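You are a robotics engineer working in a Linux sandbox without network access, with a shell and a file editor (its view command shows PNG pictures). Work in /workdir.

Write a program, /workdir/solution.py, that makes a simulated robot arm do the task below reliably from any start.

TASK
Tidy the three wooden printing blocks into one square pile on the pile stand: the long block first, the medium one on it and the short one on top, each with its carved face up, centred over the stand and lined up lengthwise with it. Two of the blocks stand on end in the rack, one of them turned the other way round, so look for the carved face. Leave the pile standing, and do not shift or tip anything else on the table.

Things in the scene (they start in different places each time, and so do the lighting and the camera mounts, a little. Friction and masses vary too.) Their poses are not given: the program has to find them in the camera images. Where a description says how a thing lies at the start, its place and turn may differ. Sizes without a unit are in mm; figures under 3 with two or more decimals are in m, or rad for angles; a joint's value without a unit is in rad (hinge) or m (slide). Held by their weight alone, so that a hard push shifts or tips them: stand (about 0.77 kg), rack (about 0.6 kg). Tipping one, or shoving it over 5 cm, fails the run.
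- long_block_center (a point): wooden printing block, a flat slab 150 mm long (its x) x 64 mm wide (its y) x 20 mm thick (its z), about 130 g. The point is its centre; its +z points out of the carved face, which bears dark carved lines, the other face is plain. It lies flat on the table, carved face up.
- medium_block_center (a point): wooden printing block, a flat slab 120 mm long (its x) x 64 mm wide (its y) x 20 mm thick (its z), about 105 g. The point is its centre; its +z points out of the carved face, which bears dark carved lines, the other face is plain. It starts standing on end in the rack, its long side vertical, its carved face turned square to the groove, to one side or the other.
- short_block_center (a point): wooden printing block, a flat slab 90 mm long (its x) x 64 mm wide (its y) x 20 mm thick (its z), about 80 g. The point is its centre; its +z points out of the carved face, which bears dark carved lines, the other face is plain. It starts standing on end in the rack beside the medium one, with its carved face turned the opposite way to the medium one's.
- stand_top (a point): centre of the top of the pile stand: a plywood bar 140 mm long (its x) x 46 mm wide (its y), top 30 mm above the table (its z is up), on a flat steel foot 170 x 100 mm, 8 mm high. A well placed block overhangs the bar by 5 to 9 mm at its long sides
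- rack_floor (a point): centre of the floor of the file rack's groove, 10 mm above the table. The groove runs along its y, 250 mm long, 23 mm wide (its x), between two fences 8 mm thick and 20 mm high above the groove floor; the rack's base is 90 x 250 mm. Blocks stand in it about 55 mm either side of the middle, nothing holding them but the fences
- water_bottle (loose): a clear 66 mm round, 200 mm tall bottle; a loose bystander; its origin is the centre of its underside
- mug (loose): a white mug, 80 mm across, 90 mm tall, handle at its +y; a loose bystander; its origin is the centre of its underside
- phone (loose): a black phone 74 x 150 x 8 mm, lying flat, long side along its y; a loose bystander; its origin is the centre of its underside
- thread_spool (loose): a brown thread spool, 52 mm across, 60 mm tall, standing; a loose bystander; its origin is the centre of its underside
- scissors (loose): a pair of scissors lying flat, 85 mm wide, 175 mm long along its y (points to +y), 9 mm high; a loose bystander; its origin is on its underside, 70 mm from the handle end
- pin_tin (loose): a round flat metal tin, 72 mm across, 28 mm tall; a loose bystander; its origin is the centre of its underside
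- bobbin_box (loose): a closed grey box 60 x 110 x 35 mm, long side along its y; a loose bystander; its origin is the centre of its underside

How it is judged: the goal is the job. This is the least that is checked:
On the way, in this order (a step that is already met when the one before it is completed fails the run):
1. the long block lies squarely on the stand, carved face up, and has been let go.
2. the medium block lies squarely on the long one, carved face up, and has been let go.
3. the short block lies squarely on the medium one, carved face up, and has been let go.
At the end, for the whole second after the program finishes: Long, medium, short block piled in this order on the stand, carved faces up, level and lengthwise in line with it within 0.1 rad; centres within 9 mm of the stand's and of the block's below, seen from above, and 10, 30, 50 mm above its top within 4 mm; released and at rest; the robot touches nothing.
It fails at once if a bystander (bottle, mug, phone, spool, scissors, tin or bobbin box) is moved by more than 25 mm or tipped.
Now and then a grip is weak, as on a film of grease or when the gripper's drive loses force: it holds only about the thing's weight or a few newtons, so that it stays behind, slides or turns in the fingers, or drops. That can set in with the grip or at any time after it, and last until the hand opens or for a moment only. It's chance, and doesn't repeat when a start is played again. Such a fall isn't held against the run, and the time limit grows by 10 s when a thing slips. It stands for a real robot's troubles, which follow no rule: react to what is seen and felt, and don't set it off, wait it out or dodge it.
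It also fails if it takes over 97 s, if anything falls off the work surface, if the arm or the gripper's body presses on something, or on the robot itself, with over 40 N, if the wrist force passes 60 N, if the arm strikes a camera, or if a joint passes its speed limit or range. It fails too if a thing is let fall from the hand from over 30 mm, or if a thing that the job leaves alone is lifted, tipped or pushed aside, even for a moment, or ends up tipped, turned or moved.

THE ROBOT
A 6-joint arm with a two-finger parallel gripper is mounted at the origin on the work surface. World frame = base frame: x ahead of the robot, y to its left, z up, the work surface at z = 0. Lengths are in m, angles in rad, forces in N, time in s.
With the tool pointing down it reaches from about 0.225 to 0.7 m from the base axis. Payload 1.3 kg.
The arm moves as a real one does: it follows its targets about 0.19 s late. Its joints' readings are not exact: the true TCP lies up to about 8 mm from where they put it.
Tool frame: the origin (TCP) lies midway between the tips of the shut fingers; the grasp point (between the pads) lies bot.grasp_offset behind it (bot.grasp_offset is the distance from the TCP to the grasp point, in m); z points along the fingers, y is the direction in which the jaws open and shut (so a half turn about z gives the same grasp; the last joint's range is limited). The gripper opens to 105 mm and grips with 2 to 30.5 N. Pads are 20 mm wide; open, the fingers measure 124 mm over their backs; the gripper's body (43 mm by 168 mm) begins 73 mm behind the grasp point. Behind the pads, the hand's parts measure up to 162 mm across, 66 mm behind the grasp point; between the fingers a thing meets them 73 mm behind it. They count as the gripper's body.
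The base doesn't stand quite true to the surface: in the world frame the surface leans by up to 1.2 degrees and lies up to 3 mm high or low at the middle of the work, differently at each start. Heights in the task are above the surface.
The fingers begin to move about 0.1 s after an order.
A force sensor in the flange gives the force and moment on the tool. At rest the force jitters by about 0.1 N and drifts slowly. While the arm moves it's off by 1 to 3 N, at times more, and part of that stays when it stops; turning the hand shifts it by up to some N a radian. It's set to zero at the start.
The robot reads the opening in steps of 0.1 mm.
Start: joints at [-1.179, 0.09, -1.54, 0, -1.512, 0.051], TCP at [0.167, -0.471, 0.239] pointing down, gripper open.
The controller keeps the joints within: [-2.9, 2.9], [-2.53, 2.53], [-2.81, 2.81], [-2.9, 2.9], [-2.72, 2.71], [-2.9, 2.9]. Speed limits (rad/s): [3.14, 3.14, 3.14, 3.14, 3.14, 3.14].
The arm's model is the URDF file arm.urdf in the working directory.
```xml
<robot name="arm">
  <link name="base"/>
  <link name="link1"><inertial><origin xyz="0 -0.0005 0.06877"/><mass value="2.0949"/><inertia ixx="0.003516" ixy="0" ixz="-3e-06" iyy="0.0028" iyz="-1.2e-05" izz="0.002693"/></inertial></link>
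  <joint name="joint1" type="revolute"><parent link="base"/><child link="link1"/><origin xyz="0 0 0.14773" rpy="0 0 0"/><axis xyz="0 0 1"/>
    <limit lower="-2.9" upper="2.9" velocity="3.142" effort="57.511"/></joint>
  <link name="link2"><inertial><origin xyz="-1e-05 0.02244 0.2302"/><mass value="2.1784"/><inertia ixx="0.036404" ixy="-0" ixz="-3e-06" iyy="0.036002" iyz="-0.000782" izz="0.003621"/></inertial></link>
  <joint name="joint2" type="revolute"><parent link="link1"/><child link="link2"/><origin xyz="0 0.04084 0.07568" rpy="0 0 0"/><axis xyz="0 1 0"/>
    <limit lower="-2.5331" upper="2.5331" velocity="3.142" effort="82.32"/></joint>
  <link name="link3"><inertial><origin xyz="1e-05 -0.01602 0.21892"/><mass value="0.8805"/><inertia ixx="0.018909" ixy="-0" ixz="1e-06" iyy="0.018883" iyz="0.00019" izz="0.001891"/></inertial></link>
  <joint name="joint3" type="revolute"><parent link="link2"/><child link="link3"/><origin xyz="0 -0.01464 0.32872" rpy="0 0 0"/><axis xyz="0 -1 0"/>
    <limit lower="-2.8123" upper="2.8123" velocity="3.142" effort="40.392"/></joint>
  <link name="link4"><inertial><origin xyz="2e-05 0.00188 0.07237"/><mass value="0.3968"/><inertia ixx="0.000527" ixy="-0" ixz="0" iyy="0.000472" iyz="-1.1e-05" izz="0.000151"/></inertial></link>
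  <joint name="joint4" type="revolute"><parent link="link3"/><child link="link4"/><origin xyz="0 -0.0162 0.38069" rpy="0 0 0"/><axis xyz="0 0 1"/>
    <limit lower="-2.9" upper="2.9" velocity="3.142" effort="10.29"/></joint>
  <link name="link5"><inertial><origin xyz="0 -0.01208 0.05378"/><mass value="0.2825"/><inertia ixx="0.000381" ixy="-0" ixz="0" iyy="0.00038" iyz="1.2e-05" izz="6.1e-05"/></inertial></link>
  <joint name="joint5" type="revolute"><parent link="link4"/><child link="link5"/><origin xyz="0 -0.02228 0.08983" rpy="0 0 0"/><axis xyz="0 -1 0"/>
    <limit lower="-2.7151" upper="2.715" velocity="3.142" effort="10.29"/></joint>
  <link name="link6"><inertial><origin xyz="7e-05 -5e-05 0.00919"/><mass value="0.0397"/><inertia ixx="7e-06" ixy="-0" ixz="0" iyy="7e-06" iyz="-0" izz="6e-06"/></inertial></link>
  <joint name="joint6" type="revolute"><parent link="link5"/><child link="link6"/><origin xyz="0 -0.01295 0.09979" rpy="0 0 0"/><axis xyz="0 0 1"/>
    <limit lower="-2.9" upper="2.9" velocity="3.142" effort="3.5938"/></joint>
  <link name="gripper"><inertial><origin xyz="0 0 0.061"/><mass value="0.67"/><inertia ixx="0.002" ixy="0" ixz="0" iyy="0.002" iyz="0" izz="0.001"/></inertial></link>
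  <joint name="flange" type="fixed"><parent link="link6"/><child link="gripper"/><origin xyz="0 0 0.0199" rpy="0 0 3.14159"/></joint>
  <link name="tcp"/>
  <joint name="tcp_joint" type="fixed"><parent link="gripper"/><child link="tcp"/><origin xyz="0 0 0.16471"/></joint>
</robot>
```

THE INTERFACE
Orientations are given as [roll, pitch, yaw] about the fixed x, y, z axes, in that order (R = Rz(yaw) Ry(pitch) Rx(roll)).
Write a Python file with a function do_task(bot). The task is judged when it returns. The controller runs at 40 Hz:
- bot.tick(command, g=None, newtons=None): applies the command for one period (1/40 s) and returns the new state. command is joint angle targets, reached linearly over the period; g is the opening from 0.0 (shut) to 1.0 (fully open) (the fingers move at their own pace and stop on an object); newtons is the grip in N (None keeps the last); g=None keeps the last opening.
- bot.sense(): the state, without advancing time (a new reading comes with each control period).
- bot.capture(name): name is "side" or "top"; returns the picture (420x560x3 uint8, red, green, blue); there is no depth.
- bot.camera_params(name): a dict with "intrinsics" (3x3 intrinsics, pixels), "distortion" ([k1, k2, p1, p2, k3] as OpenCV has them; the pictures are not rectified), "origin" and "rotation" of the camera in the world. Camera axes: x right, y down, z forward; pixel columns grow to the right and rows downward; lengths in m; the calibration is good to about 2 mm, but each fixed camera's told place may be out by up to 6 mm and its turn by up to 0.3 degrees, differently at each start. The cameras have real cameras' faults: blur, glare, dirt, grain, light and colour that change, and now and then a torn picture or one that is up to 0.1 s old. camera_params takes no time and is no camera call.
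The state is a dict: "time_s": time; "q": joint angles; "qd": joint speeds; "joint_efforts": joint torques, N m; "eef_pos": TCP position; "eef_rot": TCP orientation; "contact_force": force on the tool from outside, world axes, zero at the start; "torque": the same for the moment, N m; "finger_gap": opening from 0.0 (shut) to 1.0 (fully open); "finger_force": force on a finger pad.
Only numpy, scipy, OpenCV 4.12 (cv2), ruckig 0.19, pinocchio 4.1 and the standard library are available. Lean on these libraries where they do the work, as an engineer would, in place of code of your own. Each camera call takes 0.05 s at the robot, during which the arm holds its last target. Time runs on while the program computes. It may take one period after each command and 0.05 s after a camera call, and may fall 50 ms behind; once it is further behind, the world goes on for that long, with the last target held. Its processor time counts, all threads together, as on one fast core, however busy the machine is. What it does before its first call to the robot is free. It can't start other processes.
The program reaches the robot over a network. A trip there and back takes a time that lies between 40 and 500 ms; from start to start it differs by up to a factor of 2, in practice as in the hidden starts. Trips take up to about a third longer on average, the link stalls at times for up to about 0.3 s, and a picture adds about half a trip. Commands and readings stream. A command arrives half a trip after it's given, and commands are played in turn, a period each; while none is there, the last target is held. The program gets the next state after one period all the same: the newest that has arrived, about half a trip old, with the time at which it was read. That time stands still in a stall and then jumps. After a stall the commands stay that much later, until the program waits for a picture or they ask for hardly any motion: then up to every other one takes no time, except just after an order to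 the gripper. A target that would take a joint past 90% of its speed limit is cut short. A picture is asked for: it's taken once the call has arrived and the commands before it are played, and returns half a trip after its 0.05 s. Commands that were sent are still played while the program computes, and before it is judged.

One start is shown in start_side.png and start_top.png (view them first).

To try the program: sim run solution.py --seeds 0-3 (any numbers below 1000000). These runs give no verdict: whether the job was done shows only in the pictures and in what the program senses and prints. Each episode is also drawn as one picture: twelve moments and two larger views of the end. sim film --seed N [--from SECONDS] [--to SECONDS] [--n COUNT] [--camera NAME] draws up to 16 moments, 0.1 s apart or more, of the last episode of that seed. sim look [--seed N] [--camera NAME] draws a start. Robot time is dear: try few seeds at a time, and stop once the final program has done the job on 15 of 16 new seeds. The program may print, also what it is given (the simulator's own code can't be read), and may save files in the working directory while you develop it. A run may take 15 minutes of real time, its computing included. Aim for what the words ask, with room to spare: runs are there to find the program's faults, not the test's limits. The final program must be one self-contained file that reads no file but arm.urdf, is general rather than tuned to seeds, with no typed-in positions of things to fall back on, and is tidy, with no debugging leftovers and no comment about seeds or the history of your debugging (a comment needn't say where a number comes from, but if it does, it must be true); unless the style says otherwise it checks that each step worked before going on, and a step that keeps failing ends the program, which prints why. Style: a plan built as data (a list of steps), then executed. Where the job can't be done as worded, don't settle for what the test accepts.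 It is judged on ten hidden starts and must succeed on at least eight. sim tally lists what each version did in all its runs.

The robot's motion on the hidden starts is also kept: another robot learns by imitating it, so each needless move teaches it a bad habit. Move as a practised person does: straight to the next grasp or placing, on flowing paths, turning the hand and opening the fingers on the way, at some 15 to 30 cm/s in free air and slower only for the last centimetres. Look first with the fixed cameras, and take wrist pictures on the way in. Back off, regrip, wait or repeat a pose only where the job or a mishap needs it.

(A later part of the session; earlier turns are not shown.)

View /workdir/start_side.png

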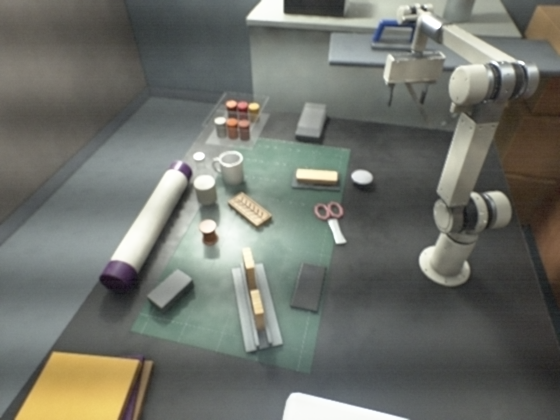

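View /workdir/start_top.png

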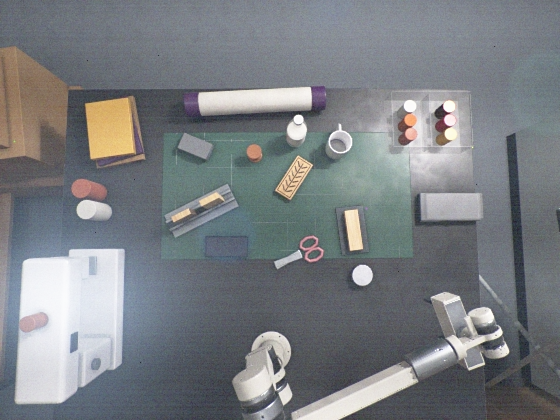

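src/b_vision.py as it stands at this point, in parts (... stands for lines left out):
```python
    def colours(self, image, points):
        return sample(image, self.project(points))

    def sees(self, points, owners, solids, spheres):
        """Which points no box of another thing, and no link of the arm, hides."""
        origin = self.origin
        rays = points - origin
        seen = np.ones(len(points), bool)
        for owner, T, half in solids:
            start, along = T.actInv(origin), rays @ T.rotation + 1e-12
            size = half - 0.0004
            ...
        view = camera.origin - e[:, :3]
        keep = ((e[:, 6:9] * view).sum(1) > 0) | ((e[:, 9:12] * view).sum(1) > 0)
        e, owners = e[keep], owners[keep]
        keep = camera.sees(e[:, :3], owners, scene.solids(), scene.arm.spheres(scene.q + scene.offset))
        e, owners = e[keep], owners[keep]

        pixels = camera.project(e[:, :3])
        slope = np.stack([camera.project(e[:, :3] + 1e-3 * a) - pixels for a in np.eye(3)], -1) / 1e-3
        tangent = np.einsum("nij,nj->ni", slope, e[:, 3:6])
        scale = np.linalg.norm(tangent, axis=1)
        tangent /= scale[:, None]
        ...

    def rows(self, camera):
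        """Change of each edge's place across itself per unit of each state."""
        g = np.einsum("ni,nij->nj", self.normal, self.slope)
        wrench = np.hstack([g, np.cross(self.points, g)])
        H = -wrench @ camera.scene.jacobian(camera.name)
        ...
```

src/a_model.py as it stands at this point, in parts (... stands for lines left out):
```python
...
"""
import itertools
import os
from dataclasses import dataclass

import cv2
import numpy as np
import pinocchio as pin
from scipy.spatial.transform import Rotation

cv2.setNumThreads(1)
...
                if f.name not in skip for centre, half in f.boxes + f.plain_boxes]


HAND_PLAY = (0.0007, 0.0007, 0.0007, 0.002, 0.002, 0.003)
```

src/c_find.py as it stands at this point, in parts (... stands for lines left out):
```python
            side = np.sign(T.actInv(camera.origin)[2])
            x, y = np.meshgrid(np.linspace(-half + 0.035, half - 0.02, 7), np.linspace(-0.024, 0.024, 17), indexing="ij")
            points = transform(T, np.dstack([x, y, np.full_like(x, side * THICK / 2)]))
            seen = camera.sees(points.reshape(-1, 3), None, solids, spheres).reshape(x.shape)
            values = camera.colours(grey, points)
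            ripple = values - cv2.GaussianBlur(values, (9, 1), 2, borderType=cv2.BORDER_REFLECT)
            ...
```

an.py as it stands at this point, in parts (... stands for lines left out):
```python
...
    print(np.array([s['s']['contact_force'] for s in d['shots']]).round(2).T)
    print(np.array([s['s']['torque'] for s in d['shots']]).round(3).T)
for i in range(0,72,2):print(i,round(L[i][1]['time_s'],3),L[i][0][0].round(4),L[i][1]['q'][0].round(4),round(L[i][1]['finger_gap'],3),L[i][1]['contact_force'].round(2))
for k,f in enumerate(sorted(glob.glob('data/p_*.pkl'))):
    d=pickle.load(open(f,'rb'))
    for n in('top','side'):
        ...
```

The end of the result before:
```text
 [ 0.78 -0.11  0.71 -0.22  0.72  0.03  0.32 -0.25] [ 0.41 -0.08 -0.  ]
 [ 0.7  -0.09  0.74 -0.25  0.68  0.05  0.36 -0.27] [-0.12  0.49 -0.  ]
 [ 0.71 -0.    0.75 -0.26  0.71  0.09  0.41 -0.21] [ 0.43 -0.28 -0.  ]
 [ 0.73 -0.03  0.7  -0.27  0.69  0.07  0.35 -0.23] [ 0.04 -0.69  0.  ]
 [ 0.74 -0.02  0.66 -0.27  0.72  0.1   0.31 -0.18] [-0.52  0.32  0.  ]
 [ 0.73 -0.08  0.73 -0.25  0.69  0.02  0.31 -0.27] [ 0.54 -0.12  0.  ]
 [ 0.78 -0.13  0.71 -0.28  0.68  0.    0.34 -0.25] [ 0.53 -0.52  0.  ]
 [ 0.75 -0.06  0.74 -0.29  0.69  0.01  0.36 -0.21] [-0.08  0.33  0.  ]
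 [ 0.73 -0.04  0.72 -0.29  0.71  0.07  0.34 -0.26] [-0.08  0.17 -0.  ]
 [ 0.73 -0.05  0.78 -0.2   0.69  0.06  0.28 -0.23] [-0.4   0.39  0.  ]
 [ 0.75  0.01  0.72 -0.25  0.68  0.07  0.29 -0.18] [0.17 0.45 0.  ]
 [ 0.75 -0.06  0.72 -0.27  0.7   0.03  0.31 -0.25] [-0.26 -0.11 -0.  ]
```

```bash
cd /workdir; cat > src/d_search.py <<'E'


# ---------------------------------------------------------------------------------------------
# Finding a block that has slipped or fallen

def warmth(image):
    image = cv2.GaussianBlur(image, (0, 0), 0.7)
    return (2 * image[..., 0] - image[..., 1] - image[..., 2]) / (image.sum(2) + 30)


def corners(T, half):
    return transform(T, np.array(list(itertools.product((-1, 1), repeat=3))) * half)


def paint(mask, camera, solids, spheres=()):
    """Draw the outlines of boxes and spheres, filled and a little enlarged."""
    for _, T, half in solids:
        hull = cv2.convexHull(np.rint(camera.project(corners(T, half + 0.002))).astype(np.int32))
        cv2.fillConvexPoly(mask, hull, 1)
    for *centre, radius in spheres:
        size = camera.K[0, 0] * radius / np.linalg.norm(centre - camera.origin)
        cv2.circle(mask, np.rint(camera.project(np.array(centre))).astype(int).tolist(), int(size + 2), 1, -1)
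    return mask


class WoodFinder:
    """Fits a block's outline to the wood-coloured pixels of both cameras."""

    def __init__(self, scene, cameras, images):
        self.scene, self.cameras, self.levels, self.lookalikes = scene, cameras, {}, {}
        self.random = np.random.default_rng(0)
        solids = scene.solids()
        for camera in cameras:
            image = images[camera.name]
            blank = np.zeros(image.shape[:2], np.uint8)
            blocks = paint(blank.copy(), camera, [s for s in solids if s[0] in LENGTH])
            rack = paint(blank.copy(), camera, [s for s in solids if s[0] == "rack"])
            w, kernel = warmth(image), np.ones((3, 3), np.uint8)
            grey = np.median(w[(cv2.erode(rack, kernel) > 0) & (blocks == 0)])
            self.levels[camera.name] = grey, max(np.median(w[cv2.erode(blocks, kernel) > 0]) - grey, 0.06)
            others = (self.wood(camera, image) > 0.4) & (cv2.dilate(blocks, kernel) == 0)
            self.lookalikes[camera.name] = cv2.dilate(others.astype(np.uint8), kernel)

    def wood(self, camera, image):
        grey, span = self.levels[camera.name]
        wood = np.clip((warmth(image) - grey) / (0.8 * span), 0, 1)
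        return np.maximum(wood, 0.8 * (image[..., 0] > 248)).astype(np.float32)

    def votes(self, images, name):
        """Per camera: 1 where the block may be, -1 where it is not, 0 where the picture cannot tell."""
        scene, maps = self.scene, []
        solids = [s for s in scene.solids(skip=(name, "rack", "stand"))]
        solids.append(next(s for s in scene.solids() if s[0] == "stand"))
        for camera in self.cameras:
            unknown = paint(self.lookalikes[camera.name].copy(), camera, solids, scene.arm.spheres(scene.q + scene.offset))
            vote = (2 * self.wood(camera, images[camera.name]) - 1) * (unknown == 0)
            maps.append(cv2.GaussianBlur(vote, (0, 0), 1.0))
        return maps

    def score(self, maps, name, positions, rotations):
        """Per pose and camera: the sum of the votes inside the outline, and the outline's area."""
        half = block_boxes(name)[0][1]
        counts, result = (12, 6, 2), np.zeros((2, len(positions), len(maps)))
        for c, (camera, vote) in enumerate(zip(self.cameras, maps)):
            view = np.einsum("ni,nij->nj", camera.origin - positions, rotations)
            scale = camera.K[0, 0] ** 2 / np.linalg.norm(view, axis=1) ** 3
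            for k in range(3):
                lines = [[0.0] if i == k else (np.arange(n) + 0.5) * 2 / n - 1 for i, n in enumerate(counts)]
                face = np.array(list(itertools.product(*lines))) * half
                centres = positions + rotations[:, :, k] * (half[k] * np.sign(view[:, k:k + 1]))
                values = camera.colours(vote, centres[:, None] + face @ rotations.transpose(0, 2, 1))
                area = 4 * half.prod() / half[k] * np.abs(view[:, k]) * scale
                result[:, :, c] += area * values.mean(1), area
        return result

    def climb(self, maps, name, poses, spread, rounds=10, cost=None):
        """Random search from some poses; spread is the step in the block's own axes."""
        positions = np.array([T.translation for T in poses])
        rotations = np.array([T.rotation for T in poses])
        for size in np.geomspace(1, 0.1, rounds + 1):
            total = self.score(maps, name, positions, rotations)[0].sum(1)
            if cost:
                total -= cost(positions, rotations)
            best = np.argsort(-total)[:12]
            winner = total[best[0]], pose(positions[best[0]], rotations[best[0]])
            parents = np.tile(best, 10)
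            step = self.random.normal(size=(len(parents), 6)) * spread * size
            step[:len(best)] = 0
            positions = positions[parents] + np.einsum("nij,nj->ni", rotations[parents], step[:, :3])
            rotations = rotations[parents] @ Rotation.from_rotvec(step[:, 3:]).as_matrix()
        return winner

    def shares(self, maps, name, T):
        """Per camera, the mean vote inside the outline."""
        votes, area = self.score(maps, name, T.translation[None], T.rotation[None])[:, 0]
        return votes / area

    def in_hand(self, images, name, jaw_axis):
        """The held block's pose if it is clearly no longer where it was in the fingers, else None."""
        maps, T = self.votes(images, name), self.scene.world(name)
        spread = np.r_[np.arange(3) != jaw_axis, np.arange(3) == jaw_axis] * np.repeat((0.006, 0.12), 3)
        starts = [T * pin.exp6(s) for s in self.random.normal(size=(250, 6)) * spread * (3, 2, 2, 5, 5, 5)]
        score, found = self.climb(maps, name, [T] + starts, spread, rounds=6)
        votes, area = self.score(maps, name, T.translation[None], T.rotation[None])[:, 0].sum(1)
        trace("in_hand", name, round((score - votes) / area, 3), pin.log6(T.actInv(found)).vector.round(3), self.shares(maps, name, T).round(2))
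        return found if score - votes > 0.06 * area else None

    def anywhere(self, images, name):
        """The pose of a loose block, whether it rests level on the table, and the mean votes for it."""
        scene, maps = self.scene, self.votes(images, name)
        table, half = scene.world("table"), block_boxes(name)[0][1]
        x, y = np.mgrid[-0.3:0.4:0.005, -0.55:0.55:0.005]
        plan = self.cameras[0].colours(maps[0], transform(table, np.dstack([x, y, 0 * x + 0.03])))
        plan = cv2.GaussianBlur(np.maximum(plan, 0), (0, 0), 3)
        at = np.unravel_index(plan.argmax(), plan.shape)
        resting, free = [], []
        for up, upright in ((2, np.eye(3)), (0, turn("y", -np.pi / 2)), (1, turn("x", np.pi / 2))):
            spread = np.r_[np.arange(3) != up, np.arange(3) == up] * np.repeat((0.012, 0.2), 3)
            starts = [table * pose((x[at] + dx, y[at] + dy, half[up]), turn("z", yaw) @ upright)
                      for dx, dy, yaw in self.random.normal(size=(200, 3)) * (0.02, 0.02, 2)]
            resting.append(self.climb(maps, name, starts, spread, rounds=7))
            jumps = self.random.normal(size=(200, 6)) * np.repeat((0.008, 0.35), 3)
            starts = [pose(UP * z) * resting[-1][1] * pin.exp6(j) for j, z in zip(jumps, np.linspace(0, 0.07, 200))]

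            def sunk(positions, rotations):
                lowest = transform(table.inverse(), positions)[:, 2] - np.abs(table.rotation[:, 2] @ rotations) @ half
                return 1e4 * np.maximum(-lowest, 0)

            free.append(self.climb(maps, name, starts, np.repeat((0.007, 0.15), 3), rounds=12, cost=sunk))
        (level_score, level_pose), (free_score, free_pose) = (max(c, key=lambda f: f[0]) for c in (resting, free))
        level = level_score > 0.95 * free_score
        T = level_pose if level else free_pose
        trace("anywhere", [round(r[0]) for r in resting], [round(r[0]) for r in free])
        return T, level, self.shares(maps, name, T)


def face_roughness(scene, cameras, images, name):
    """For the faces +z and -z of a block: (contrast of the pattern on it, pixels seen) in the best view."""
    T, half = scene.world(name), LENGTH[name] / 2
    solids, spheres = scene.solids(), scene.arm.spheres(scene.q + scene.offset)
    x, y = np.mgrid[-half + 0.012:half - 0.012:0.002, -0.02:0.0201:0.002]
    result = {1: (0.0, 0.0), -1: (0.0, 0.0)}
    for camera in cameras:
        side = int(np.sign(T.actInv(camera.origin)[2]))
        points = transform(T, np.dstack([x, y, 0 * x + side * THICK / 2]))
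        seen = camera.sees(points.reshape(-1, 3), solids, spheres).reshape(x.shape).astype(np.uint8)
        seen = cv2.erode(seen, np.ones((5, 5), np.uint8)) > 0
        area = cv2.contourArea(camera.project(points[[0, 0, -1, -1], [0, -1, -1, 0]]).astype(np.float32)) * seen.mean()
        if area > 1:
            values = camera.colours(images[camera.name][..., :2].mean(2), points)
            ripple = values - cv2.GaussianBlur(values, (1, 13), 3, borderType=cv2.BORDER_REFLECT)
            area *= 1.0 if camera.name == "top" else 0.5
            if area > result[side][1]:
                result[side] = np.percentile(np.abs(ripple[seen]), 60) / values[seen].mean(), area
    return result
E
cat > src/e_plan.py <<'E'


# ---------------------------------------------------------------------------------------------
# Planning grasps and paths

CRUISE = 0.28                                            # m/s
JOINT_SPEED = np.array([1.3, 1.3, 1.5, 1.9, 1.7, 2.0])   # rad/s
JAW_MARGIN = 0.026                                       # the open jaws are this much wider than the block
HOVER = 0.04                                             # height of the last look before setting down
STRAIGHT_ELBOW = -0.30                                   # joint 3 stays more bent than this


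def box_points(centre, half, spacing):
    lines = [np.linspace(-h, h, max(2, int(np.ceil(2 * h / spacing)) + 1)) for h in half]
    points = np.array(list(itertools.product(*lines)))
    return centre + points[np.isclose(np.abs(points), half).any(1)]


@dataclass
class Grasp:
    in_block: pin.SE3      # the tool frame in the block's frame
    jaw_axis: int          # the block's axis along which the jaws shut
    width: float
    cost: float


class Planner:
    """Works in true joint angles, that is the readings plus the estimated offsets."""

    def __init__(self, scene, grasp_offset):
        self.scene, self.arm, self.grasp_offset = scene, scene.arm, grasp_offset
        self.body = np.vstack([box_points(*box(BODY_SIZE, (0, 0, -BODY_BACK)), 0.022),
                               box_points(*box((0.03, 0.162, 0.012), (0, 0, -0.084)), 0.022)])

    def clearance(self, path, gap, held=None):
        """For each joint position the least distance of arm, hand and held block to anything else."""
        scene = self.scene
        parts = [(self.body, 0.003)] + [(box_points(*b, 0.02), 0.0) for b in finger_boxes(gap)]
        if held:
            parts.append((transform(scene.relative(held, "hand"), box_points(*block_boxes(held)[0], 0.02)), 0.0))
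        tool = np.vstack([p for p, _ in parts])
        tool_radius = np.concatenate([np.full(len(p), r) for p, r in parts])
        moving, upper_arm = [], []
        for q in path:
            links = self.arm.spheres(q)
            upper_arm.append(links[:len(self.arm.link_spheres[2])])
            moving.append(np.vstack([np.column_stack([transform(self.arm.fk(q), tool), tool_radius]),
                                     links[-len(self.arm.link_spheres[5]) - 4:]]))
        moving, upper_arm = np.array(moving), np.array(upper_arm)
        points = moving[..., :3]
        distance = transform(scene.world("table").inverse(), points)[..., 2]
        for _, T, half in scene.solids(skip=("hand", held)):
            d = np.abs(transform(T.inverse(), points)) - half
            distance = np.minimum(distance, np.linalg.norm(np.maximum(d, 0), axis=-1) + np.minimum(d.max(-1), 0))
        for x, y, radius, height in scene.cylinders + [(0, 0, 0.08, 0.28)]:
            out = np.hypot(points[..., 0] - x, points[..., 1] - y) - radius - 0.005
            distance = np.minimum(distance, np.maximum(out, points[..., 2] - height - 0.005))
        own = np.linalg.norm(points[:, :, None] - upper_arm[:, None, :, :3], axis=-1) - upper_arm[:, None, :, 3]
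        return (np.minimum(distance, own.min(-1)) - moving[..., 3]).min(1)

    def solutions(self, T):
        """The elbow-up joint positions for a tool pose, well inside the joints' ranges."""
        upper, fore, shoulder, wrist_length = 0.329, 0.4705, 0.2234, 0.2844
        x, y, z = T.translation - wrist_length * T.rotation[:, 2]
        reach = np.hypot(np.hypot(x, y), z - shoulder)
        bend = np.arccos(np.clip((reach ** 2 - upper ** 2 - fore ** 2) / (2 * upper * fore), -1, 1))
        if not -STRAIGHT_ELBOW < bend < 2.75:
            return []
        lean = np.arctan2(np.hypot(x, y), z - shoulder) - np.arctan2(fore * np.sin(bend), upper + fore * np.cos(bend))
        azimuth = np.arctan2(y, x)
        R = (turn("z", azimuth) @ turn("y", lean + bend)).T @ T.rotation @ turn("z", np.pi)
        found = []
        for sign in (1, -1):
            q4 = np.arctan2(sign * R[1, 2], sign * R[0, 2])
            if abs(q4) > 2.3:
                continue
            seed = np.array([azimuth, lean, -bend, q4, -sign * np.arccos(np.clip(R[2, 2], -1, 1)),
                             np.arctan2(sign * R[2, 1], -sign * R[2, 0])])
            q = self.arm.ik(T, seed)
            if q is not None:
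                q[3:] = (q[3:] + np.pi) % (2 * np.pi) - np.pi
                if self.allowed(q, 0.1) and abs(q[4]) > 0.1:
                    found.append(q)
        return found

    def allowed(self, q, margin=0.03):
        return q is not None and (np.abs(q) < self.arm.limit - margin).all() and q[2] < STRAIGHT_ELBOW

    def line(self, q, target, count=5):
        """Joint positions along the straight way from q to a tool pose, or None."""
        start, path = self.arm.fk(q), [q]
        for s in np.arange(1, count + 1) / count:
            T = pose((1 - s) * start.translation + s * target.translation,
                     start.rotation @ pin.exp3(s * pin.log3(start.rotation.T @ target.rotation)))
            path.append(self.arm.ik(T, path[-1]))
            if not self.allowed(path[-1]) or np.abs(path[-1] - path[-2]).max() > 0.6:
                return None
        return np.array(path)

    def shifted(self, q, vector):
        return self.line(q, pose(vector) * self.arm.fk(q))

    def way_out(self, q, gap):
        """The straight piece by which open fingers come to a block or leave it."""
        back = -self.arm.fk(q).rotation[:, 2]
        for vector in (0.04 * back, 0.03 * back + 0.025 * UP, 0.07 * UP, 0.03 * UP):
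            path = self.shifted(q, vector)
            if path is not None and self.clearance(path[::2], gap).min() > 0.001:
                return path
        return None

    @staticmethod
    def effort(q_from, q_to):
        """Roughly the time of a move, plus a price for an awkward posture at its end."""
        times = np.abs(q_to - q_from) / JOINT_SPEED
        return (times.max() + 0.3 * times.sum() + 6 * max(0.4 - abs(q_to[4]), 0)
                + 3 * max(q_to[2] + 0.75, 0) + 4 * max(-2.55 - q_to[2], 0))

    def grasps(self, name):
        """Grasps at the block's centre, with the fingertips kept short of its far face."""
        half, T = block_boxes(name)[0][1], self.scene.world(name)
        axes = np.eye(3)
        for jaw in (1, 2):
            if abs(T.rotation[2, jaw]) > 0.7:
                continue
            other = 3 - jaw
            for degrees in (0, 15, -15, *range(30, 71, 5), *range(-30, -71, -5)):
                sin, cos = np.sin(np.radians(degrees)), np.cos(np.radians(degrees))
                depth = max(-half[other] + 0.0035 + 0.0015 * cos ** 4 + PAD_HALF_WIDTH * abs(sin), -self.grasp_offset * cos)
                for face, flip in itertools.product((1, -1), repeat=2):
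                    back = sin * axes[0] + face * cos * axes[other]
                    if (T.rotation @ back)[2] < 0.3:
                        continue
                    tip = -self.grasp_offset * sin * axes[0] + face * depth * axes[other]
                    y = flip * axes[jaw]
                    yield Grasp(pose(tip, np.column_stack([np.cross(y, -back), y, -back])), jaw, 2 * half[jaw],
                                0.6 * abs(sin))

    def placings(self, q, in_block, targets):
        """(effort, joint position, block pose) for each way to hold the block over one of the targets."""
        for target in targets:
            T = target * in_block
            if T.rotation[2, 2] < -0.3:
                for end in self.solutions(T):
                    yield self.effort(q, end), end, target

    def can_place(self, q, name, gap):
        scene = self.scene
        boxes, scene.frames[name].boxes = scene.frames[name].boxes, []
        try:
            above = self.shifted(q, HOVER * UP)
            return above is not None and self.clearance(above[::5], gap).min() > 0.001
        finally:
            scene.frames[name].boxes = boxes

    def choose_grasp(self, q, name, targets):
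        """The easiest grasp from which the block can be brought to one of the targets, with its way in."""
        T, options = self.scene.world(name), []
        for grasp in self.grasps(name):
            if not any((target * grasp.in_block).rotation[2, 2] < -0.3 for target in targets):
                continue
            for q_grasp in self.solutions(T * grasp.in_block):
                for effort, q_place, _ in self.placings(q_grasp, grasp.in_block, targets):
                    options.append((grasp.cost + self.effort(q, q_grasp) + effort, grasp, q_grasp, q_place))
        for _, grasp, q_grasp, q_place in sorted(options, key=lambda o: o[0]):
            gap = grasp.width + JAW_MARGIN
            way = self.way_out(q_grasp, gap)
            if way is not None and self.shifted(q_grasp, 0.045 * UP) is not None and self.can_place(q_place, name, gap):
                return grasp, way[::-1]
        return None, None

    def choose_placing(self, q, name, targets, gap):
        """The easiest of the targets for the held block, and the joint position that hovers over it."""
        in_block = self.scene.relative("hand", name)
        for _, end, target in sorted(self.placings(q, in_block, targets), key=lambda o: o[0]):
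            if self.can_place(end, name, gap):
                return target, self.shifted(end, HOVER * UP)[-1]
        return None, None

    def route(self, lead_out, lead_in, gap, held=None):
        """One flowing path that joins a straight way out to a straight way in, clear of everything."""
        def end_of(piece):
            points = [self.arm.fk(q).translation for q in (piece[0], piece[-1])]
            along = points[1] - points[0]
            return points[1], along / np.linalg.norm(along) if len(piece) > 1 else 0 * UP

        (a, out), (b, back) = end_of(lead_out), end_of(lead_in[::-1])
        span = np.linalg.norm(b - a)
        inward = -(a + b) * (1, 1, 0) / np.linalg.norm((a + b)[:2])
        u = np.linspace(0, 1, 33)
        blend = (u * u * (3 - 2 * u))[:, None]
        guess = (1 - blend) * lead_out[-1] + blend * lead_in[0]
        at_ends = self.clearance(guess[[0, -1]], gap, held) - 0.003
        handle, best = min(0.04, 0.3 * span), (-np.inf, None)
        for rise, bow in ((0, 0), (0.03, 0), (0.06, 0), (0.03, 0.07), (0.1, 0), (0.1, 0.08), (0.16, 0.03), (0.2, 0.12)):
            first, last = a + (handle + 0.4 * rise) * out, b + (handle + 0.4 * rise) * back
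            lift = rise * UP + bow * inward
            controls = [a, first, 0.8 * first + 0.2 * last + lift, 0.2 * first + 0.8 * last + lift, last, b]
            points = BPoly(np.array(controls)[:, None], [0, 1])(u)
            path = self.through(points, guess)
            if path is None:
                continue
            wanted = np.minimum(0.025, np.minimum(at_ends[0] + 0.2 * np.linalg.norm(points - a, axis=1),
                                                  at_ends[1] + 0.2 * np.linalg.norm(points - b, axis=1)))
            clear = self.clearance(path[1::2], gap, held)
            spare = (clear - wanted[1::2]).min()
            if clear.min() > min(0.002, at_ends.min()) and spare > best[0]:
                best = spare, path
            if spare >= 0:
                break
        if best[1] is None:
            raise TaskError("no clear path")
        return np.vstack([lead_out[:-1], best[1], lead_in[1:]])

    def through(self, points, guess):
        """Keep the guessed wrist angles and lead the TCP through the points with the first three joints."""
        path = guess.copy()
        for i in range(1, len(path) - 1):
            q = path[i]
            q[:3] = path[i - 1, :3]
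            for _ in range(12):
                error = points[i] - self.arm.fk(q).translation
                if np.abs(error).max() < 5e-5:
                    break
                J = self.arm.jacobian(q, pin.LOCAL_WORLD_ALIGNED)[:3, :3]
                q[:3] += np.clip(np.linalg.solve(J.T @ J + 1e-5 * np.eye(3), J.T @ error), -0.3, 0.3)
            else:
                return None
            if not self.allowed(q):
                return None
        return path

    def timed(self, path, start_speed=0.10, end_speed=0.06):
        """Joint targets, one per period: cruising in between, slower near the ends and in bends."""
        points = np.array([self.arm.fk(q).translation for q in path])
        chords = np.diff(points, axis=0)
        lengths = np.linalg.norm(chords, axis=1) + 1e-9
        done = np.cumsum(lengths) - lengths / 2
        bend = np.linalg.norm(np.gradient(chords / lengths[:, None], axis=0), axis=1) / lengths
        speed = np.minimum.reduce([np.full(len(done), CRUISE), start_speed + 4 * done,
                                   end_speed + 4 * (lengths.sum() - done), np.sqrt(1.2 / (bend + 1e-6)) + 0.02])
        times = np.maximum(lengths / speed, (np.abs(np.diff(path, axis=0)) / JOINT_SPEED).max(1))
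        times = np.r_[0, np.cumsum(times)]
        job, profile = ruckig.InputParameter(1), ruckig.Trajectory(1)
        job.current_position, job.target_position = [0.0], [times[-1]]
        job.max_velocity, job.max_acceleration, job.max_jerk = [1.0], [8.0], [200.0]
        ruckig.Ruckig(1).calculate(job, profile)
        progress = [profile.at_time(min(t, profile.duration))[0][0] for t in np.arange(0, profile.duration + DT, DT)]
        targets = np.column_stack([np.interp(progress, times, joint) for joint in path.T])
        return uniform_filter1d(np.pad(targets, ((2, 2), (0, 0)), "edge"), 5, axis=0, mode="nearest")[1:]
E
cat > src/f_job.py <<'E'


# ---------------------------------------------------------------------------------------------
# Moving and feeling

GRIP_FORCE = 28.0
BUMP_FORCE = 12.0
TOUCH_FORCE = 2.5
CREEP_SPEED = 0.012


class Mishap(Exception):
    """A step went wrong in a way that a new look and a new plan may mend."""


class Robot:
    def __init__(self, bot, scene):
        self.bot, self.scene = bot, scene
        self.state = bot.sense()
        self.target = np.array(self.state["q"])
        self.opening = MAX_GAP
        self.held_width = None
        self.forces = deque([np.array(self.state["contact_force"])], maxlen=24)
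        self.note()

    @property
    def q(self):
        """The last target in true joint angles."""
        return self.target + self.scene.offset

    @property
    def gap(self):
        return self.state["finger_gap"] * MAX_GAP

    def note(self):
        self.scene.q = np.array(self.state["q"])
        self.scene.frames["hand"].plain_boxes = finger_boxes(self.gap)

    def tick(self, target=None):
        if target is not None:
            self.target = np.array(target)
        self.state = self.bot.tick(self.target, self.opening / MAX_GAP, GRIP_FORCE)
        self.forces.append(np.array(self.state["contact_force"]))
        self.note()

    def capture(self, camera):
        picture = self.bot.capture(camera)
        self.state = self.bot.sense()
        self.note()
        return picture

    def push(self):
        """The force on the tool beyond the sensor's slowly changing error."""
        forces = np.array(self.forces)
        return forces[-2:].mean(0) - np.median(forces[:max(1, len(forces) - 6)], axis=0)

    def lost_block(self):
        return self.held_width is not None and self.gap < self.held_width - 0.006

    def follow(self, targets, opening=None, tolerance=0.002):
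        """Play targets given in true joint angles and wait for the arm to catch up."""
        targets = targets - self.scene.offset
        if opening is not None:
            self.opening = opening
        for i in range(len(targets) + 40):
            self.tick(targets[min(i, len(targets) - 1)])
            if np.linalg.norm(self.push()) > BUMP_FORCE:
                self.back_off(targets[:i + 1])
                raise Mishap("the hand ran into something")
            if self.lost_block():
                self.brake(targets[i:])
                raise Mishap("the block has left the fingers")
            if i >= len(targets) - 1 and self.behind() < tolerance:
                return

    def behind(self):
        arm = self.scene.arm
        error = pin.log6(arm.fk(self.target).actInv(arm.fk(self.scene.q)))
        return np.linalg.norm(error.linear) + 0.1 * np.linalg.norm(error.angular)

    def brake(self, ahead):
        if len(ahead):
            for s in np.cumsum(np.linspace(1, 0, 9)[1:]):
                self.tick([np.interp(s, np.arange(len(ahead)), joint) for joint in ahead.T])
        for _ in range(14):
            self.tick()

    def back_off(self, passed):
        """Return along the way just come, to a little before the contact."""
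        contact = np.abs(passed - self.scene.q).sum(1).argmin()
        for target in np.linspace(self.target, passed[max(contact - 5, 0)], 5)[1:]:
            self.tick(target)
        for _ in range(14):
            self.tick()

    def touch_down(self, targets, creep_from):
        """Play a descent until the block is felt to land; returns whether it was."""
        targets, readings = targets - self.scene.offset, []
        for i in range(len(targets) + 12):
            self.tick(targets[min(i, len(targets) - 1)])
            readings.append(self.scene.q)
            trace2("td", i, creep_from, self.push().round(1), (self.scene.arm.fk(self.scene.q).translation[2] * 1e3).round(1), (self.scene.arm.fk(self.target).translation[2] * 1e3).round(1))
            if self.lost_block():
                self.brake(targets[i:i + 1])
                raise Mishap("the block has left the fingers")
            if self.push()[2] > (TOUCH_FORCE if i > creep_from else 2 * TOUCH_FORCE):
                for target in np.linspace(self.target, readings[max(i - 2, 0)], 3)[1:]:
                    self.tick(target)
                for _ in range(6):
                    self.tick()
                    trace2("td-", self.push().round(1), (self.scene.arm.fk(self.scene.q).translation[2] * 1e3).round(1))
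                return True
        return False

    def order_fingers(self, opening):
        self.opening = opening
        self.tick()

    def wait_for_fingers(self):
        """Wait until the fingers have arrived or press steadily on something."""
        for _ in range(40):
            before = self.gap
            if abs(before - self.opening) < 0.003:
                return
            self.tick()
            if self.opening < before and self.state["finger_force"] > 0.7 * GRIP_FORCE and abs(self.gap - before) < 0.0003:
                return


# ---------------------------------------------------------------------------------------------
# The job

@dataclass
class Step:
    action: str            # "pick", "place" or "finish"
    block: str = None
    goal: str = "pile"     # or "on end" or "flat", at a free spot on the table


class Job:
    def __init__(self, bot, arm):
        self.scene = Scene(arm)
        self.robot = Robot(bot, self.scene)
        self.cameras = [Camera(name, bot.camera_params(name), self.scene) for name in CAMERAS]
        self.planner = Planner(self.scene, bot.grasp_offset)
        self.held, self.grasp = None, None
        self.astray = set()            # blocks whose pose is in doubt

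    def say(self, text):
        print(f"[{self.robot.state['time_s']:5.1f} s] {text}")

    def pictures(self, count=1):
        shots = [[self.robot.capture(name) for name in CAMERAS] for _ in range(count)]
        keep("look", self, shots)
        return {name: prepare(series) for name, series in zip(CAMERAS, zip(*shots))}

    def start(self):
        images = self.pictures(3)
        fit = survey(self.scene, self.cameras, images)
        trace("survey", {k: round(float(v), 2) for k, v in fit.items()}, DBG)
        if min(fit.values()) < 0.4:
            raise TaskError(f"cannot make out the {min(fit, key=fit.get)} in the pictures")
        self.finder = WoodFinder(self.scene, self.cameras, images)
        self.floor = free_floor(self.scene, self.cameras[0], images["top"])

    def look(self, images, skip=()):
        names = [name for name in ("hand", "stand", "rack", *LENGTH) if name not in skip and name not in self.astray]
        for name in ("stand", "rack"):
            self.scene.loosen(name, (0.0004, 0.0004, 0, 0, 0, 0.003))
        fit = track(self.scene, self.cameras, images, names)
        trace("look", {k: round(float(v), 2) for k, v in fit.items()}, "play", (pin.log6(self.scene.frames["hand"].local).vector * 1e3).round(1))
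        return fit

    # Where blocks belong

    def level_of(self, name):
        return STAND_TOP + THICK * (list(LENGTH).index(name) + 0.5)

    def below(self, name):
        return ["stand", *LENGTH][list(LENGTH).index(name)]

    def is_piled(self, name):
        if name == self.held or name in self.astray:
            return False
        T, under = self.scene.relative(name, "stand"), self.scene.relative(self.below(name), "stand")
        return (max(np.linalg.norm(T.translation[:2]), np.linalg.norm((T.translation - under.translation)[:2])) < 0.007
                and abs(T.translation[2] - self.level_of(name)) < 0.004
                and abs(T.rotation[1, 0]) < 0.07 and T.rotation[2, 2] > 0.995)

    def targets(self, name, goal):
        """World poses that the block may be set down in."""
        scene = self.scene
        if goal == "pile":
            x, y, _ = scene.relative(self.below(name), "stand").translation / 2
            return [scene.world("stand") * pose((x, y, self.level_of(name)), turn("z", yaw)) for yaw in (0, np.pi)]
        table = scene.world("table")
        spot = free_spot(scene, self.floor, name)
        radial = np.arctan2(*table.act(spot)[1::-1])
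        if goal == "flat":
            ups, height = [np.eye(3), turn("x", np.pi)], THICK / 2
        else:
            ups, height = [turn("y", -np.pi / 2), turn("y", np.pi / 2)], LENGTH[name] / 2
        return [table * pose(spot + height * UP, turn("z", radial + yaw) @ up)
                for up in ups for yaw in np.radians([0, 180, 60, -60, 120, -120])]

    def make_plan(self):
        """The steps that lead from the present scene to the finished pile."""
        todo = list(itertools.dropwhile(self.is_piled, LENGTH))
        steps = [Step("place", self.held, "pile" if todo[0] == self.held else "flat")] if self.held else []
        for name in todo[:0:-1]:
            x, y, z = self.scene.relative(name, "stand").translation
            if name != self.held and abs(x) < 0.1 and abs(y) < 0.06 and z > 0.02:
                steps += [Step("pick", name, "flat"), Step("place", name, "flat")]
        for name in todo:
            if not (name == todo[0] == self.held):
                steps += [Step("pick", name), Step("place", name)]
        return steps + [Step("finish")]

    # Steps; each returns the further steps that must follow it at once.

    def travel(self, lead_in, lift=None, opening=None):
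        robot, planner = self.robot, self.planner
        gap = robot.gap if self.held else max(robot.gap, opening or 0)
        lead_out = planner.shifted(robot.q, lift * UP) if lift else None
        if lead_out is None and not self.held and planner.clearance([robot.q], robot.gap)[0] < 0.02:
            lead_out = planner.way_out(robot.q, robot.gap)
        if lead_out is None:
            lead_out = robot.q[None]
        path = planner.route(lead_out, lead_in, gap, self.held)
        targets = planner.timed(path, start_speed=0.08 if len(lead_out) > 1 else 0.15,
                                end_speed=0.06 if len(lead_in) > 1 else 0.12)
        self.scene.reset("hand", pose(), HAND_PLAY)
        robot.follow(targets, opening, 0.002 if self.held else 0.003)

    def pick(self, step):
        name, robot, scene = step.block, self.robot, self.scene
        for goal in (step.goal, "on end", "flat"):
            self.grasp, way_in = self.planner.choose_grasp(robot.q, name, self.targets(name, goal))
            if self.grasp:
                break
        else:
            raise TaskError(f"no way to take hold of the {name} block")
        trace("grasp", goal, self.grasp.in_block.rotation[:, 2].round(2), way_in[-1].round(2))
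        self.travel(way_in, opening=self.grasp.width + JAW_MARGIN)

        # The pictures are taken while the fingers shut.
        robot.order_fingers(0.0)
        self.look(self.pictures(), skip=[name])
        robot.wait_for_fingers()
        trace("grip", round(robot.gap * 1e3, 1), robot.state["finger_force"], robot.push().round(1))
        if abs(robot.gap - self.grasp.width) > 0.005:
            self.astray.add(name)
            raise Mishap(f"the fingers did not close on the {name} block's sides")
        self.held, robot.held_width = name, self.grasp.width
        scene.reparent(name, "hand")
        jaw, local = self.grasp.jaw_axis, scene.frames[name].local
        squared = align(local.rotation, jaw, (0, 1, 0))
        scene.reset(name, pose(local.translation * (1, 0, 1), squared), on_axis(jaw, (0.0003, None), (None, 0.003)))
        self.origin = scene.world(name)

    def place(self, step):
        name, robot, scene, planner = step.block, self.robot, self.scene, self.planner
        jaw, lift = self.grasp.jaw_axis, 0.045
        for _ in range(4):
            for goal in (step.goal, "on end", "flat"):
                target, hover = planner.choose_placing(robot.q, name, self.targets(name, goal), self.grasp.width + JAW_MARGIN)
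                if target is not None:
                    break
            else:
                raise TaskError(f"no way to set the {name} block down as it is held")
            trace("hover", goal, hover.round(2))
            self.travel(hover[None], lift=lift)
            lift = None
            if self.check_held_block(name, jaw, goal):
                break
        else:
            raise TaskError(f"the {name} block does not stay put in the fingers")

        target = min(self.targets(name, goal), key=lambda T: np.linalg.norm(pin.log3(T.rotation.T @ target.rotation)))
        self.lower(name, target)
        self.release(name, goal)
        if goal != step.goal:
            return [Step("pick", name, step.goal), step]

    def check_held_block(self, name, jaw, goal):
        """Measure the block in the fingers; returns whether it can be lowered from here."""
        scene = self.scene
        before = scene.frames[name].local
        images = self.pictures()
        slipped = self.finder.in_hand(images, name, jaw)
        if slipped is not None:
            scene.frames[name].local = scene.world("hand").actInv(slipped)
        size = 1 if slipped is None else 2
        scene.loosen(name, size * np.array(on_axis(jaw, (0, 0.0015), (0.03, 0))))
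        self.look(images)
        moved = pin.log6(before.actInv(scene.frames[name].local))
        trace("moved", moved.vector.round(4), face_roughness(scene, self.cameras, images, name))
        if np.linalg.norm(moved.linear) > 0.015 or np.linalg.norm(moved.angular) > 0.15:
            self.say(f"the {name} block has shifted in the fingers")
            return False
        return True

    def lower(self, name, target):
        robot, scene, planner = self.robot, self.scene, self.planner
        tool = target * scene.relative("arm", name)
        fast = planner.line(robot.q, pose(0.003 * UP) * tool, 8)
        slow = None if fast is None else planner.line(fast[-1], pose(-0.005 * UP) * tool, 2)
        if slow is None:
            raise Mishap("the way down is out of reach")
        count = int(0.008 / CREEP_SPEED / DT)
        creep = slow[0] + np.linspace(0, 1, count)[:, None] * (slow[-1] - slow[0])
        descent = planner.timed(fast, start_speed=0.12, end_speed=0.02)
        overlap = 6
        targets = np.vstack([descent, np.tile(descent[-1], (count - overlap, 1))])
        targets[-count:] += creep - creep[0]
        felt = robot.touch_down(targets, len(descent))
        miss = target.actInv(scene.world(name))
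        height = (scene.world(name).translation - target.translation)[2]
        trace("landed", felt, round(height * 1e3, 1), pin.log6(miss).vector.round(4))
        if height > 0.012:
            raise Mishap(f"the {name} block met something on its way down")

    def release(self, name, goal):
        robot, scene = self.robot, self.scene
        self.held = robot.held_width = None
        robot.order_fingers(self.grasp.width + JAW_MARGIN)
        self.rest(name, "stand" if goal == "pile" else "table", self.level_of(name) if goal == "pile" else None, 0.0015)
        robot.wait_for_fingers()
        fit = self.look(self.pictures())
        trace("put", scene.relative(name, "stand").translation.round(4), scene.relative(name, "stand").rotation[1, 0].round(3))
        if fit[name] < 0.4 or (goal == "pile" and not self.is_piled(name)):
            self.astray.add(name)
            raise Mishap(f"the {name} block does not lie as it should")

    def rest(self, name, support, height, sigma):
        """Take a block to rest level on the stand or the table, by default directly on it."""
        scene = self.scene
        scene.reparent(name, support)
        local = scene.frames[name].local
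        up = np.abs(local.rotation[2]).argmax()
        height = height or block_boxes(name)[0][1][up]
        scene.reset(name, pose((*local.translation[:2], height), align(local.rotation, up, UP)),
                    on_axis(up, (0.0003, None), (None, 0.003)))
        scene.loosen(name, on_axis(up, (0, sigma), (10 * sigma, 0)))

    def finish(self, _):
        robot, planner = self.robot, self.planner
        way = planner.way_out(robot.q, robot.gap)
        if way is not None:
            self.travel(planner.shifted(way[-1], (way_back := (0, 0, 0.06)))[-1:])
        fit = self.look(self.pictures())
        for name in LENGTH:
            trace("final", name, self.scene.relative(name, "stand").translation.round(4), self.scene.relative(name, "stand").rotation[1, 0].round(3))
        for name in LENGTH:
            if fit[name] < 0.3 or not self.is_piled(name):
                self.astray.add(name)
                raise Mishap(f"the {name} block does not lie as it should")

    def recover(self):
        raise TaskError("recover")

    def run(self):
        self.start()
        plan, mishaps = deque(self.make_plan()), 0
        while plan:
            step = plan.popleft()
            self.say(f"{step.action} {step.block or ''}")
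            try:
                plan.extendleft(reversed(getattr(self, step.action)(step) or []))
            except Mishap as mishap:
                self.say(mishap)
                mishaps += 1
                if mishaps > 5:
                    raise TaskError(f"too many mishaps, the last: {mishap}") from None
                self.recover()
                plan = deque(self.make_plan())


def align(rotation, axis, direction):
    """The nearest rotation that has this axis along the direction or against it."""
    column = rotation[:, axis]
    direction = np.array(direction, float) * np.sign(column @ direction)
    return pin.Quaternion.FromTwoVectors(column.copy(), direction).matrix() @ rotation


def on_axis(axis, shift, spin):
    """Six values for a frame's axes, from pairs (on the given axis, on the two others)."""
    return [pair[k != axis] for pair in (shift, spin) for k in range(3)]


def free_floor(scene, camera, image):
    """Table points (in its frame) and each one's distance to the nearest thing that is not bare mat."""
    x, y = np.mgrid[-0.2:0.3:0.005, -0.5:0.5:0.005]
    points = np.dstack([x, y, 0 * x])
    world = transform(scene.world("table"), points)
    colours = camera.colours(cv2.GaussianBlur(image, (0, 0), 1.2), world)
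    green = greenness(colours) / (colours.sum(2) + 30)
    bare = green > 0.5 * np.percentile(green, 75)
    bare |= (np.abs(transform(scene.world("long").inverse(), world)[..., :2]) < (0.092, 0.047)).all(2)
    room = cv2.distanceTransform(np.pad(bare, 1).astype(np.uint8), cv2.DIST_L2, 5)[1:-1, 1:-1] * 0.005
    return points.reshape(-1, 3), room.ravel()


def free_spot(scene, floor, name):
    """A roomy place on the table, at a handy distance from the robot."""
    points, room = floor
    world = transform(scene.world("table"), points)
    for other in LENGTH:
        if other != name:
            distance = np.linalg.norm((world - scene.world(other).translation)[:, :2], axis=1)
            room = np.minimum(room, distance - LENGTH[other] / 2)
    score = np.minimum(room, 0.1) - 0.25 * np.abs(np.linalg.norm(world[:, :2], axis=1) - 0.52)
    return points[score.argmax()]


ARM = Arm()


def do_task(bot):
    job = Job(bot, ARM)
    try:
        job.run()
        job.say("the pile is complete")
    except TaskError as error:
        job.say(f"stopped: {error}")
E
cat > src/z_dev.py <<'E'

import pickle, time, copy, traceback
KEPT=[];JOB=[None];TD=[]
def trace(*a): print('      ',*a)
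def trace2(*a): TD.append(a)
def keep(tag,job,shots):
    JOB[0]=job
    KEPT.append(dict(t=job.robot.state['time_s'],shots=shots,state=job.robot.state,held=job.held,offset=job.scene.offset.copy(),cov=job.scene.cov.copy(),cyl=list(job.scene.cylinders),frames={n:(f.parent,f.local.homogeneous.copy()) for n,f in job.scene.frames.items()}))
_do=do_task
class Spy:
    def __init__(s,bot): s.b=bot;s.log=[];s.grasp_offset=bot.grasp_offset
    def tick(s,c,g=None,n=None):
        if 'fault' in globals(): g,n=fault(s,g,n)
        st=s.b.tick(c,g,n);s.log.append((np.array(c),g,st));return st
    def __getattr__(s,k): return getattr(s.b,k)
def do_task(bot):
    spy=Spy(bot);cams={n:bot.camera_params(n) for n in CAMERAS}
    try:_do(spy)
    except Exception: print(traceback.format_exc())
    name='/workdir/runs/r_%d.pkl'%(time.time_ns()//10**6%10**9);print(name)
    pickle.dump(dict(cam=cams,kept=KEPT,log=spy.log,td=TD),open(name,'wb'))
E
python3 - <<'E'
import re
s=open('src/a_model.py').read()
s=s.replace("from dataclasses","from collections import deque\nfrom dataclasses").replace("from scipy.spatial","import ruckig\nfrom scipy.interpolate import BPoly\nfrom scipy.ndimage import uniform_filter1d\nfrom scipy.spatial")
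s=s.replace("\n\nHAND_PLAY = (0.0007, 0.0007, 0.0007, 0.002, 0.002, 0.003)\n","").replace("0.1278\n","0.1278\nHAND_PLAY = (0.0007, 0.0007, 0.0007, 0.002, 0.002, 0.003)   # error that joint offsets do not explain\n")
open('src/a_model.py','w').write(s)
s=open('src/b_vision.py').read()
s=s.replace("points, owners, solids","points, solids").replace("e[:, :3], owners, scene.solids()","e[:, :3], scene.solids()").replace("for owner, T, half in solids","for _, T, half in solids")
open('src/b_vision.py','w').write(s)
s=open('src/c_find.py').read()
s=s.replace("3), None, solids","3), solids")
open('src/c_find.py','w').write(s)
E
mkdir -p runs; cat > t_plan.py <<'E'
# offline: plan all moves for the saved starts with a perfect robot
import pickle,glob,sys,time
exec(''.join(open(f).read() for f in sorted(glob.glob('src/*.py'))))
np.set_printoptions(precision=2,suppress=True,linewidth=170)
flip=len(sys.argv)>1
for k,f in enumerate(sorted(glob.glob('data/p_*.pkl'))):
    d=pickle.load(open(f,'rb'));sc=Scene(ARM);cams=[Camera(n,d['cam'][n],sc) for n in CAMERAS];sc.q=d['s']['q']
    ims={n:prepare(d['img'][n][:3]) for n in CAMERAS};survey(sc,cams,ims);P=Planner(sc,.0115);q=sc.q+sc.offset;sc.frames['hand'].local=pose()
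    if flip: turn_over(sc,'medium');turn_over(sc,'short')
    print(k);out=q[None]
    for i,n in enumerate(LENGTH):
        tg=[sc.world('stand')*pose((0,0,.04+.02*i),turn('z',y)) for y in(0,np.pi)]
        t=time.time();g,w=P.choose_grasp(q,n,tg);t1=time.time()-t
        if g is None: print('  NO GRASP',n);break
        t=time.time();p1=P.route(out,w,.09);T1=P.timed(p1);t2=time.time()-t;c1=P.clearance(p1[8:-8],.09).min()
        q=w[-1];sc.q=q-sc.offset;sc.reparent(n,'hand');T,h=P.choose_placing(q,n,tg,.09)
        t=time.time();p2=P.route(P.shifted(q,.045*UP),h[None],.064,n);T2=P.timed(p2);t3=time.time()-t;c2=P.clearance(p2[8:],.064,n).min()
        L=lambda p:np.array([ARM.fk(x).translation for x in p]);S=lambda p:np.array([np.linalg.norm(np.diff(L(p),axis=0),axis=1).sum(),np.linalg.norm(L(p)[0]-L(p)[-1]),L(p)[:,2].max(),len(p)*DT])
        print('  ',n[0],round(np.degrees(np.arccos(-g.in_block.rotation[2,2]))),q,h,S(T1),S(T2),np.array([c1,c2])*100,np.array([t1,t2,t3]))
        q=P.shifted(h,-HOVER*UP)[-1];sc.q=q-sc.offset;sc.reparent(n,'stand');out=P.way_out(q,.09)
E
export OMP_NUM_THREADS=1; python3 t_plan.py; python3 t_plan.py flip | grep -v ' l '
```

```text
0
   l 0 [-0.55  0.48 -1.6   0.01 -1.07 -0.3 ] [-0.28  0.36 -1.59  0.01 -1.2   0.16] [0.44 0.41 0.24 2.12] [0.21 0.17 0.08 1.38] [4.39 4.  ] [0.02 0.01 0.01]
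   m 70 [ 0.28  0.73 -1.15 -0.06 -1.6  -0.2 ] [-0.15 -0.04 -2.42  0.58  0.51 -0.41] [0.63 0.29 0.28 2.83] [0.35 0.3  0.13 2.05] [2.1  3.63] [0.01 0.05 0.01]
0
   m 35 [-0.02  0.03 -2.22  1.61 -0.41  1.24] [-0.22 -0.06 -2.13 -0.27 -0.48  0.43] [0.38 0.29 0.11 1.95] [0.35 0.29 0.13 1.88] [3.32 2.86] [0.02 0.01 0.01]
   s 70 [ 0.44  0.69 -1.24 -0.01 -1.56 -0.04] [-0.16 -0.11 -2.41  0.65  0.45 -0.49] [0.61 0.39 0.22 2.75] [0.45 0.4  0.13 2.23] [2.27 3.27] [0.01 0.04 0.01]
1
   m 35 [-0.09 -0.15 -2.39  1.54 -0.4   1.3 ] [-0.18 -0.06 -2.13 -0.19 -0.49  0.29] [0.33 0.23 0.11 1.8 ] [0.29 0.23 0.13 1.65] [3.24 2.53] [0.02 0.01 0.01]
   s 70 [ 0.42  0.55 -1.45  0.   -1.51  0.  ] [-0.15 -0.13 -2.43  0.46  0.41 -0.37] [0.56 0.34 0.22 2.6 ] [0.4  0.35 0.12 2.05] [2.27 3.18] [0.01 0.04 0.01]
2
   m 60 [ 0.6   0.06 -2.08 -0.45 -0.56  0.83] [-0.   -0.15 -2.36  0.98  0.2   2.27] [0.47 0.3  0.18 2.25] [0.44 0.3  0.21 2.12] [1.7 3.7] [0.02 0.02 0.04]
   s 70 [ 0.27  0.63 -1.31  0.06 -1.53  0.15] [ 0.05 -0.14 -2.45  0.56  0.44 -0.42] [0.33 0.19 0.14 2.18] [0.26 0.21 0.13 1.88] [1.32 2.57] [0.01 0.04 0.01]
3
   m 60 [ 0.27  0.14 -1.96  0.06 -0.5  -0.11] [-0.42  0.01 -2.21  1.7  -0.46  1.15] [0.35 0.25 0.12 1.88] [0.3  0.25 0.13 1.7 ] [1.49 3.79] [0.01 0.01 0.01]
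   s 70 [ 0.46  0.83 -1.02  0.04 -1.63  0.12] [-0.37  0.03 -2.39 -0.83  0.64  0.54] [0.53 0.36 0.16 2.48] [0.42 0.37 0.13 2.2 ] [1.61 3.68] [0.01 0.02 0.01]
4
   m 60 [ 0.54  0.28 -1.84 -0.28 -0.55  0.48] [-0.05  0.16 -2.03  1.38  0.33  1.96] [0.55 0.39 0.18 2.53] [0.53 0.39 0.21 2.45] [1.67 3.27] [0.01 0.02 0.04]
   s 70 [ 0.3   0.97 -0.82  0.01 -1.71  0.04] [ 0.01  0.17 -2.1   0.93  0.51 -0.72] [0.44 0.28 0.16 2.45] [0.34 0.29 0.12 2.1 ] [1.67 2.86] [0.01 0.02 0.01]
5
   m 60 [ 0.27  0.22 -1.88  0.01 -0.52 -0.01] [-0.9   0.08 -2.13  1.6  -0.54  1.19] [0.6  0.51 0.12 2.78] [0.57 0.51 0.13 2.65] [1.55 3.8 ] [0.01 0.01 0.01]
   s 70 [ 0.42  0.95 -0.83  0.06 -1.7   0.14] [-0.88  0.09 -2.32 -1.    0.7   0.64] [0.81 0.61 0.2  3.48] [0.67 0.62 0.13 3.03] [2.31 3.82] [0.01 0.05 0.01]
6
   m 60 [ 0.27  0.18 -1.93 -0.08 -0.5   0.15] [-0.71  0.07 -2.14  1.78 -0.38  1.13] [0.55 0.43 0.15 2.58] [0.49 0.44 0.13 2.35] [1.62 3.58] [0.01 0.01 0.01]
   s 70 [ 0.4   0.92 -0.87  0.08 -1.68  0.21] [-0.64  0.09 -2.31 -0.65  0.57  0.46] [0.74 0.54 0.2  3.23] [0.6  0.55 0.13 2.78] [2.35 3.75] [0.01 0.05 0.01]
7
   m 65 [ 0.32  0.19 -1.88  0.1  -0.65 -0.2 ] [-0.02 -0.25 -2.51  0.76  0.32  2.51] [0.42 0.27 0.15 2.05] [0.33 0.27 0.13 2.05] [1.9  3.83] [0.02 0.03 0.01]
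Traceback (most recent call last):
  File "/workdir/t_plan.py", line 15, in <module>
    t=time.time();p1=P.route(out,w,.09);T1=P.timed(p1);t2=time.time()-t;c1=P.clearance(p1[8:-8],.09).min()
                     ~~~~~~~^^^^^^^^^^^
  File "<string>", line 966, in route
TaskError: no clear path
Traceback (most recent call last):
  File "/workdir/t_plan.py", line 15, in <module>
    t=time.time();p1=P.route(out,w,.09);T1=P.timed(p1);t2=time.time()-t;c1=P.clearance(p1[8:-8],.09).min()
                     ~~~~~~~^^^^^^^^^^^
  File "<string>", line 966, in route
TaskError: no clear path
```

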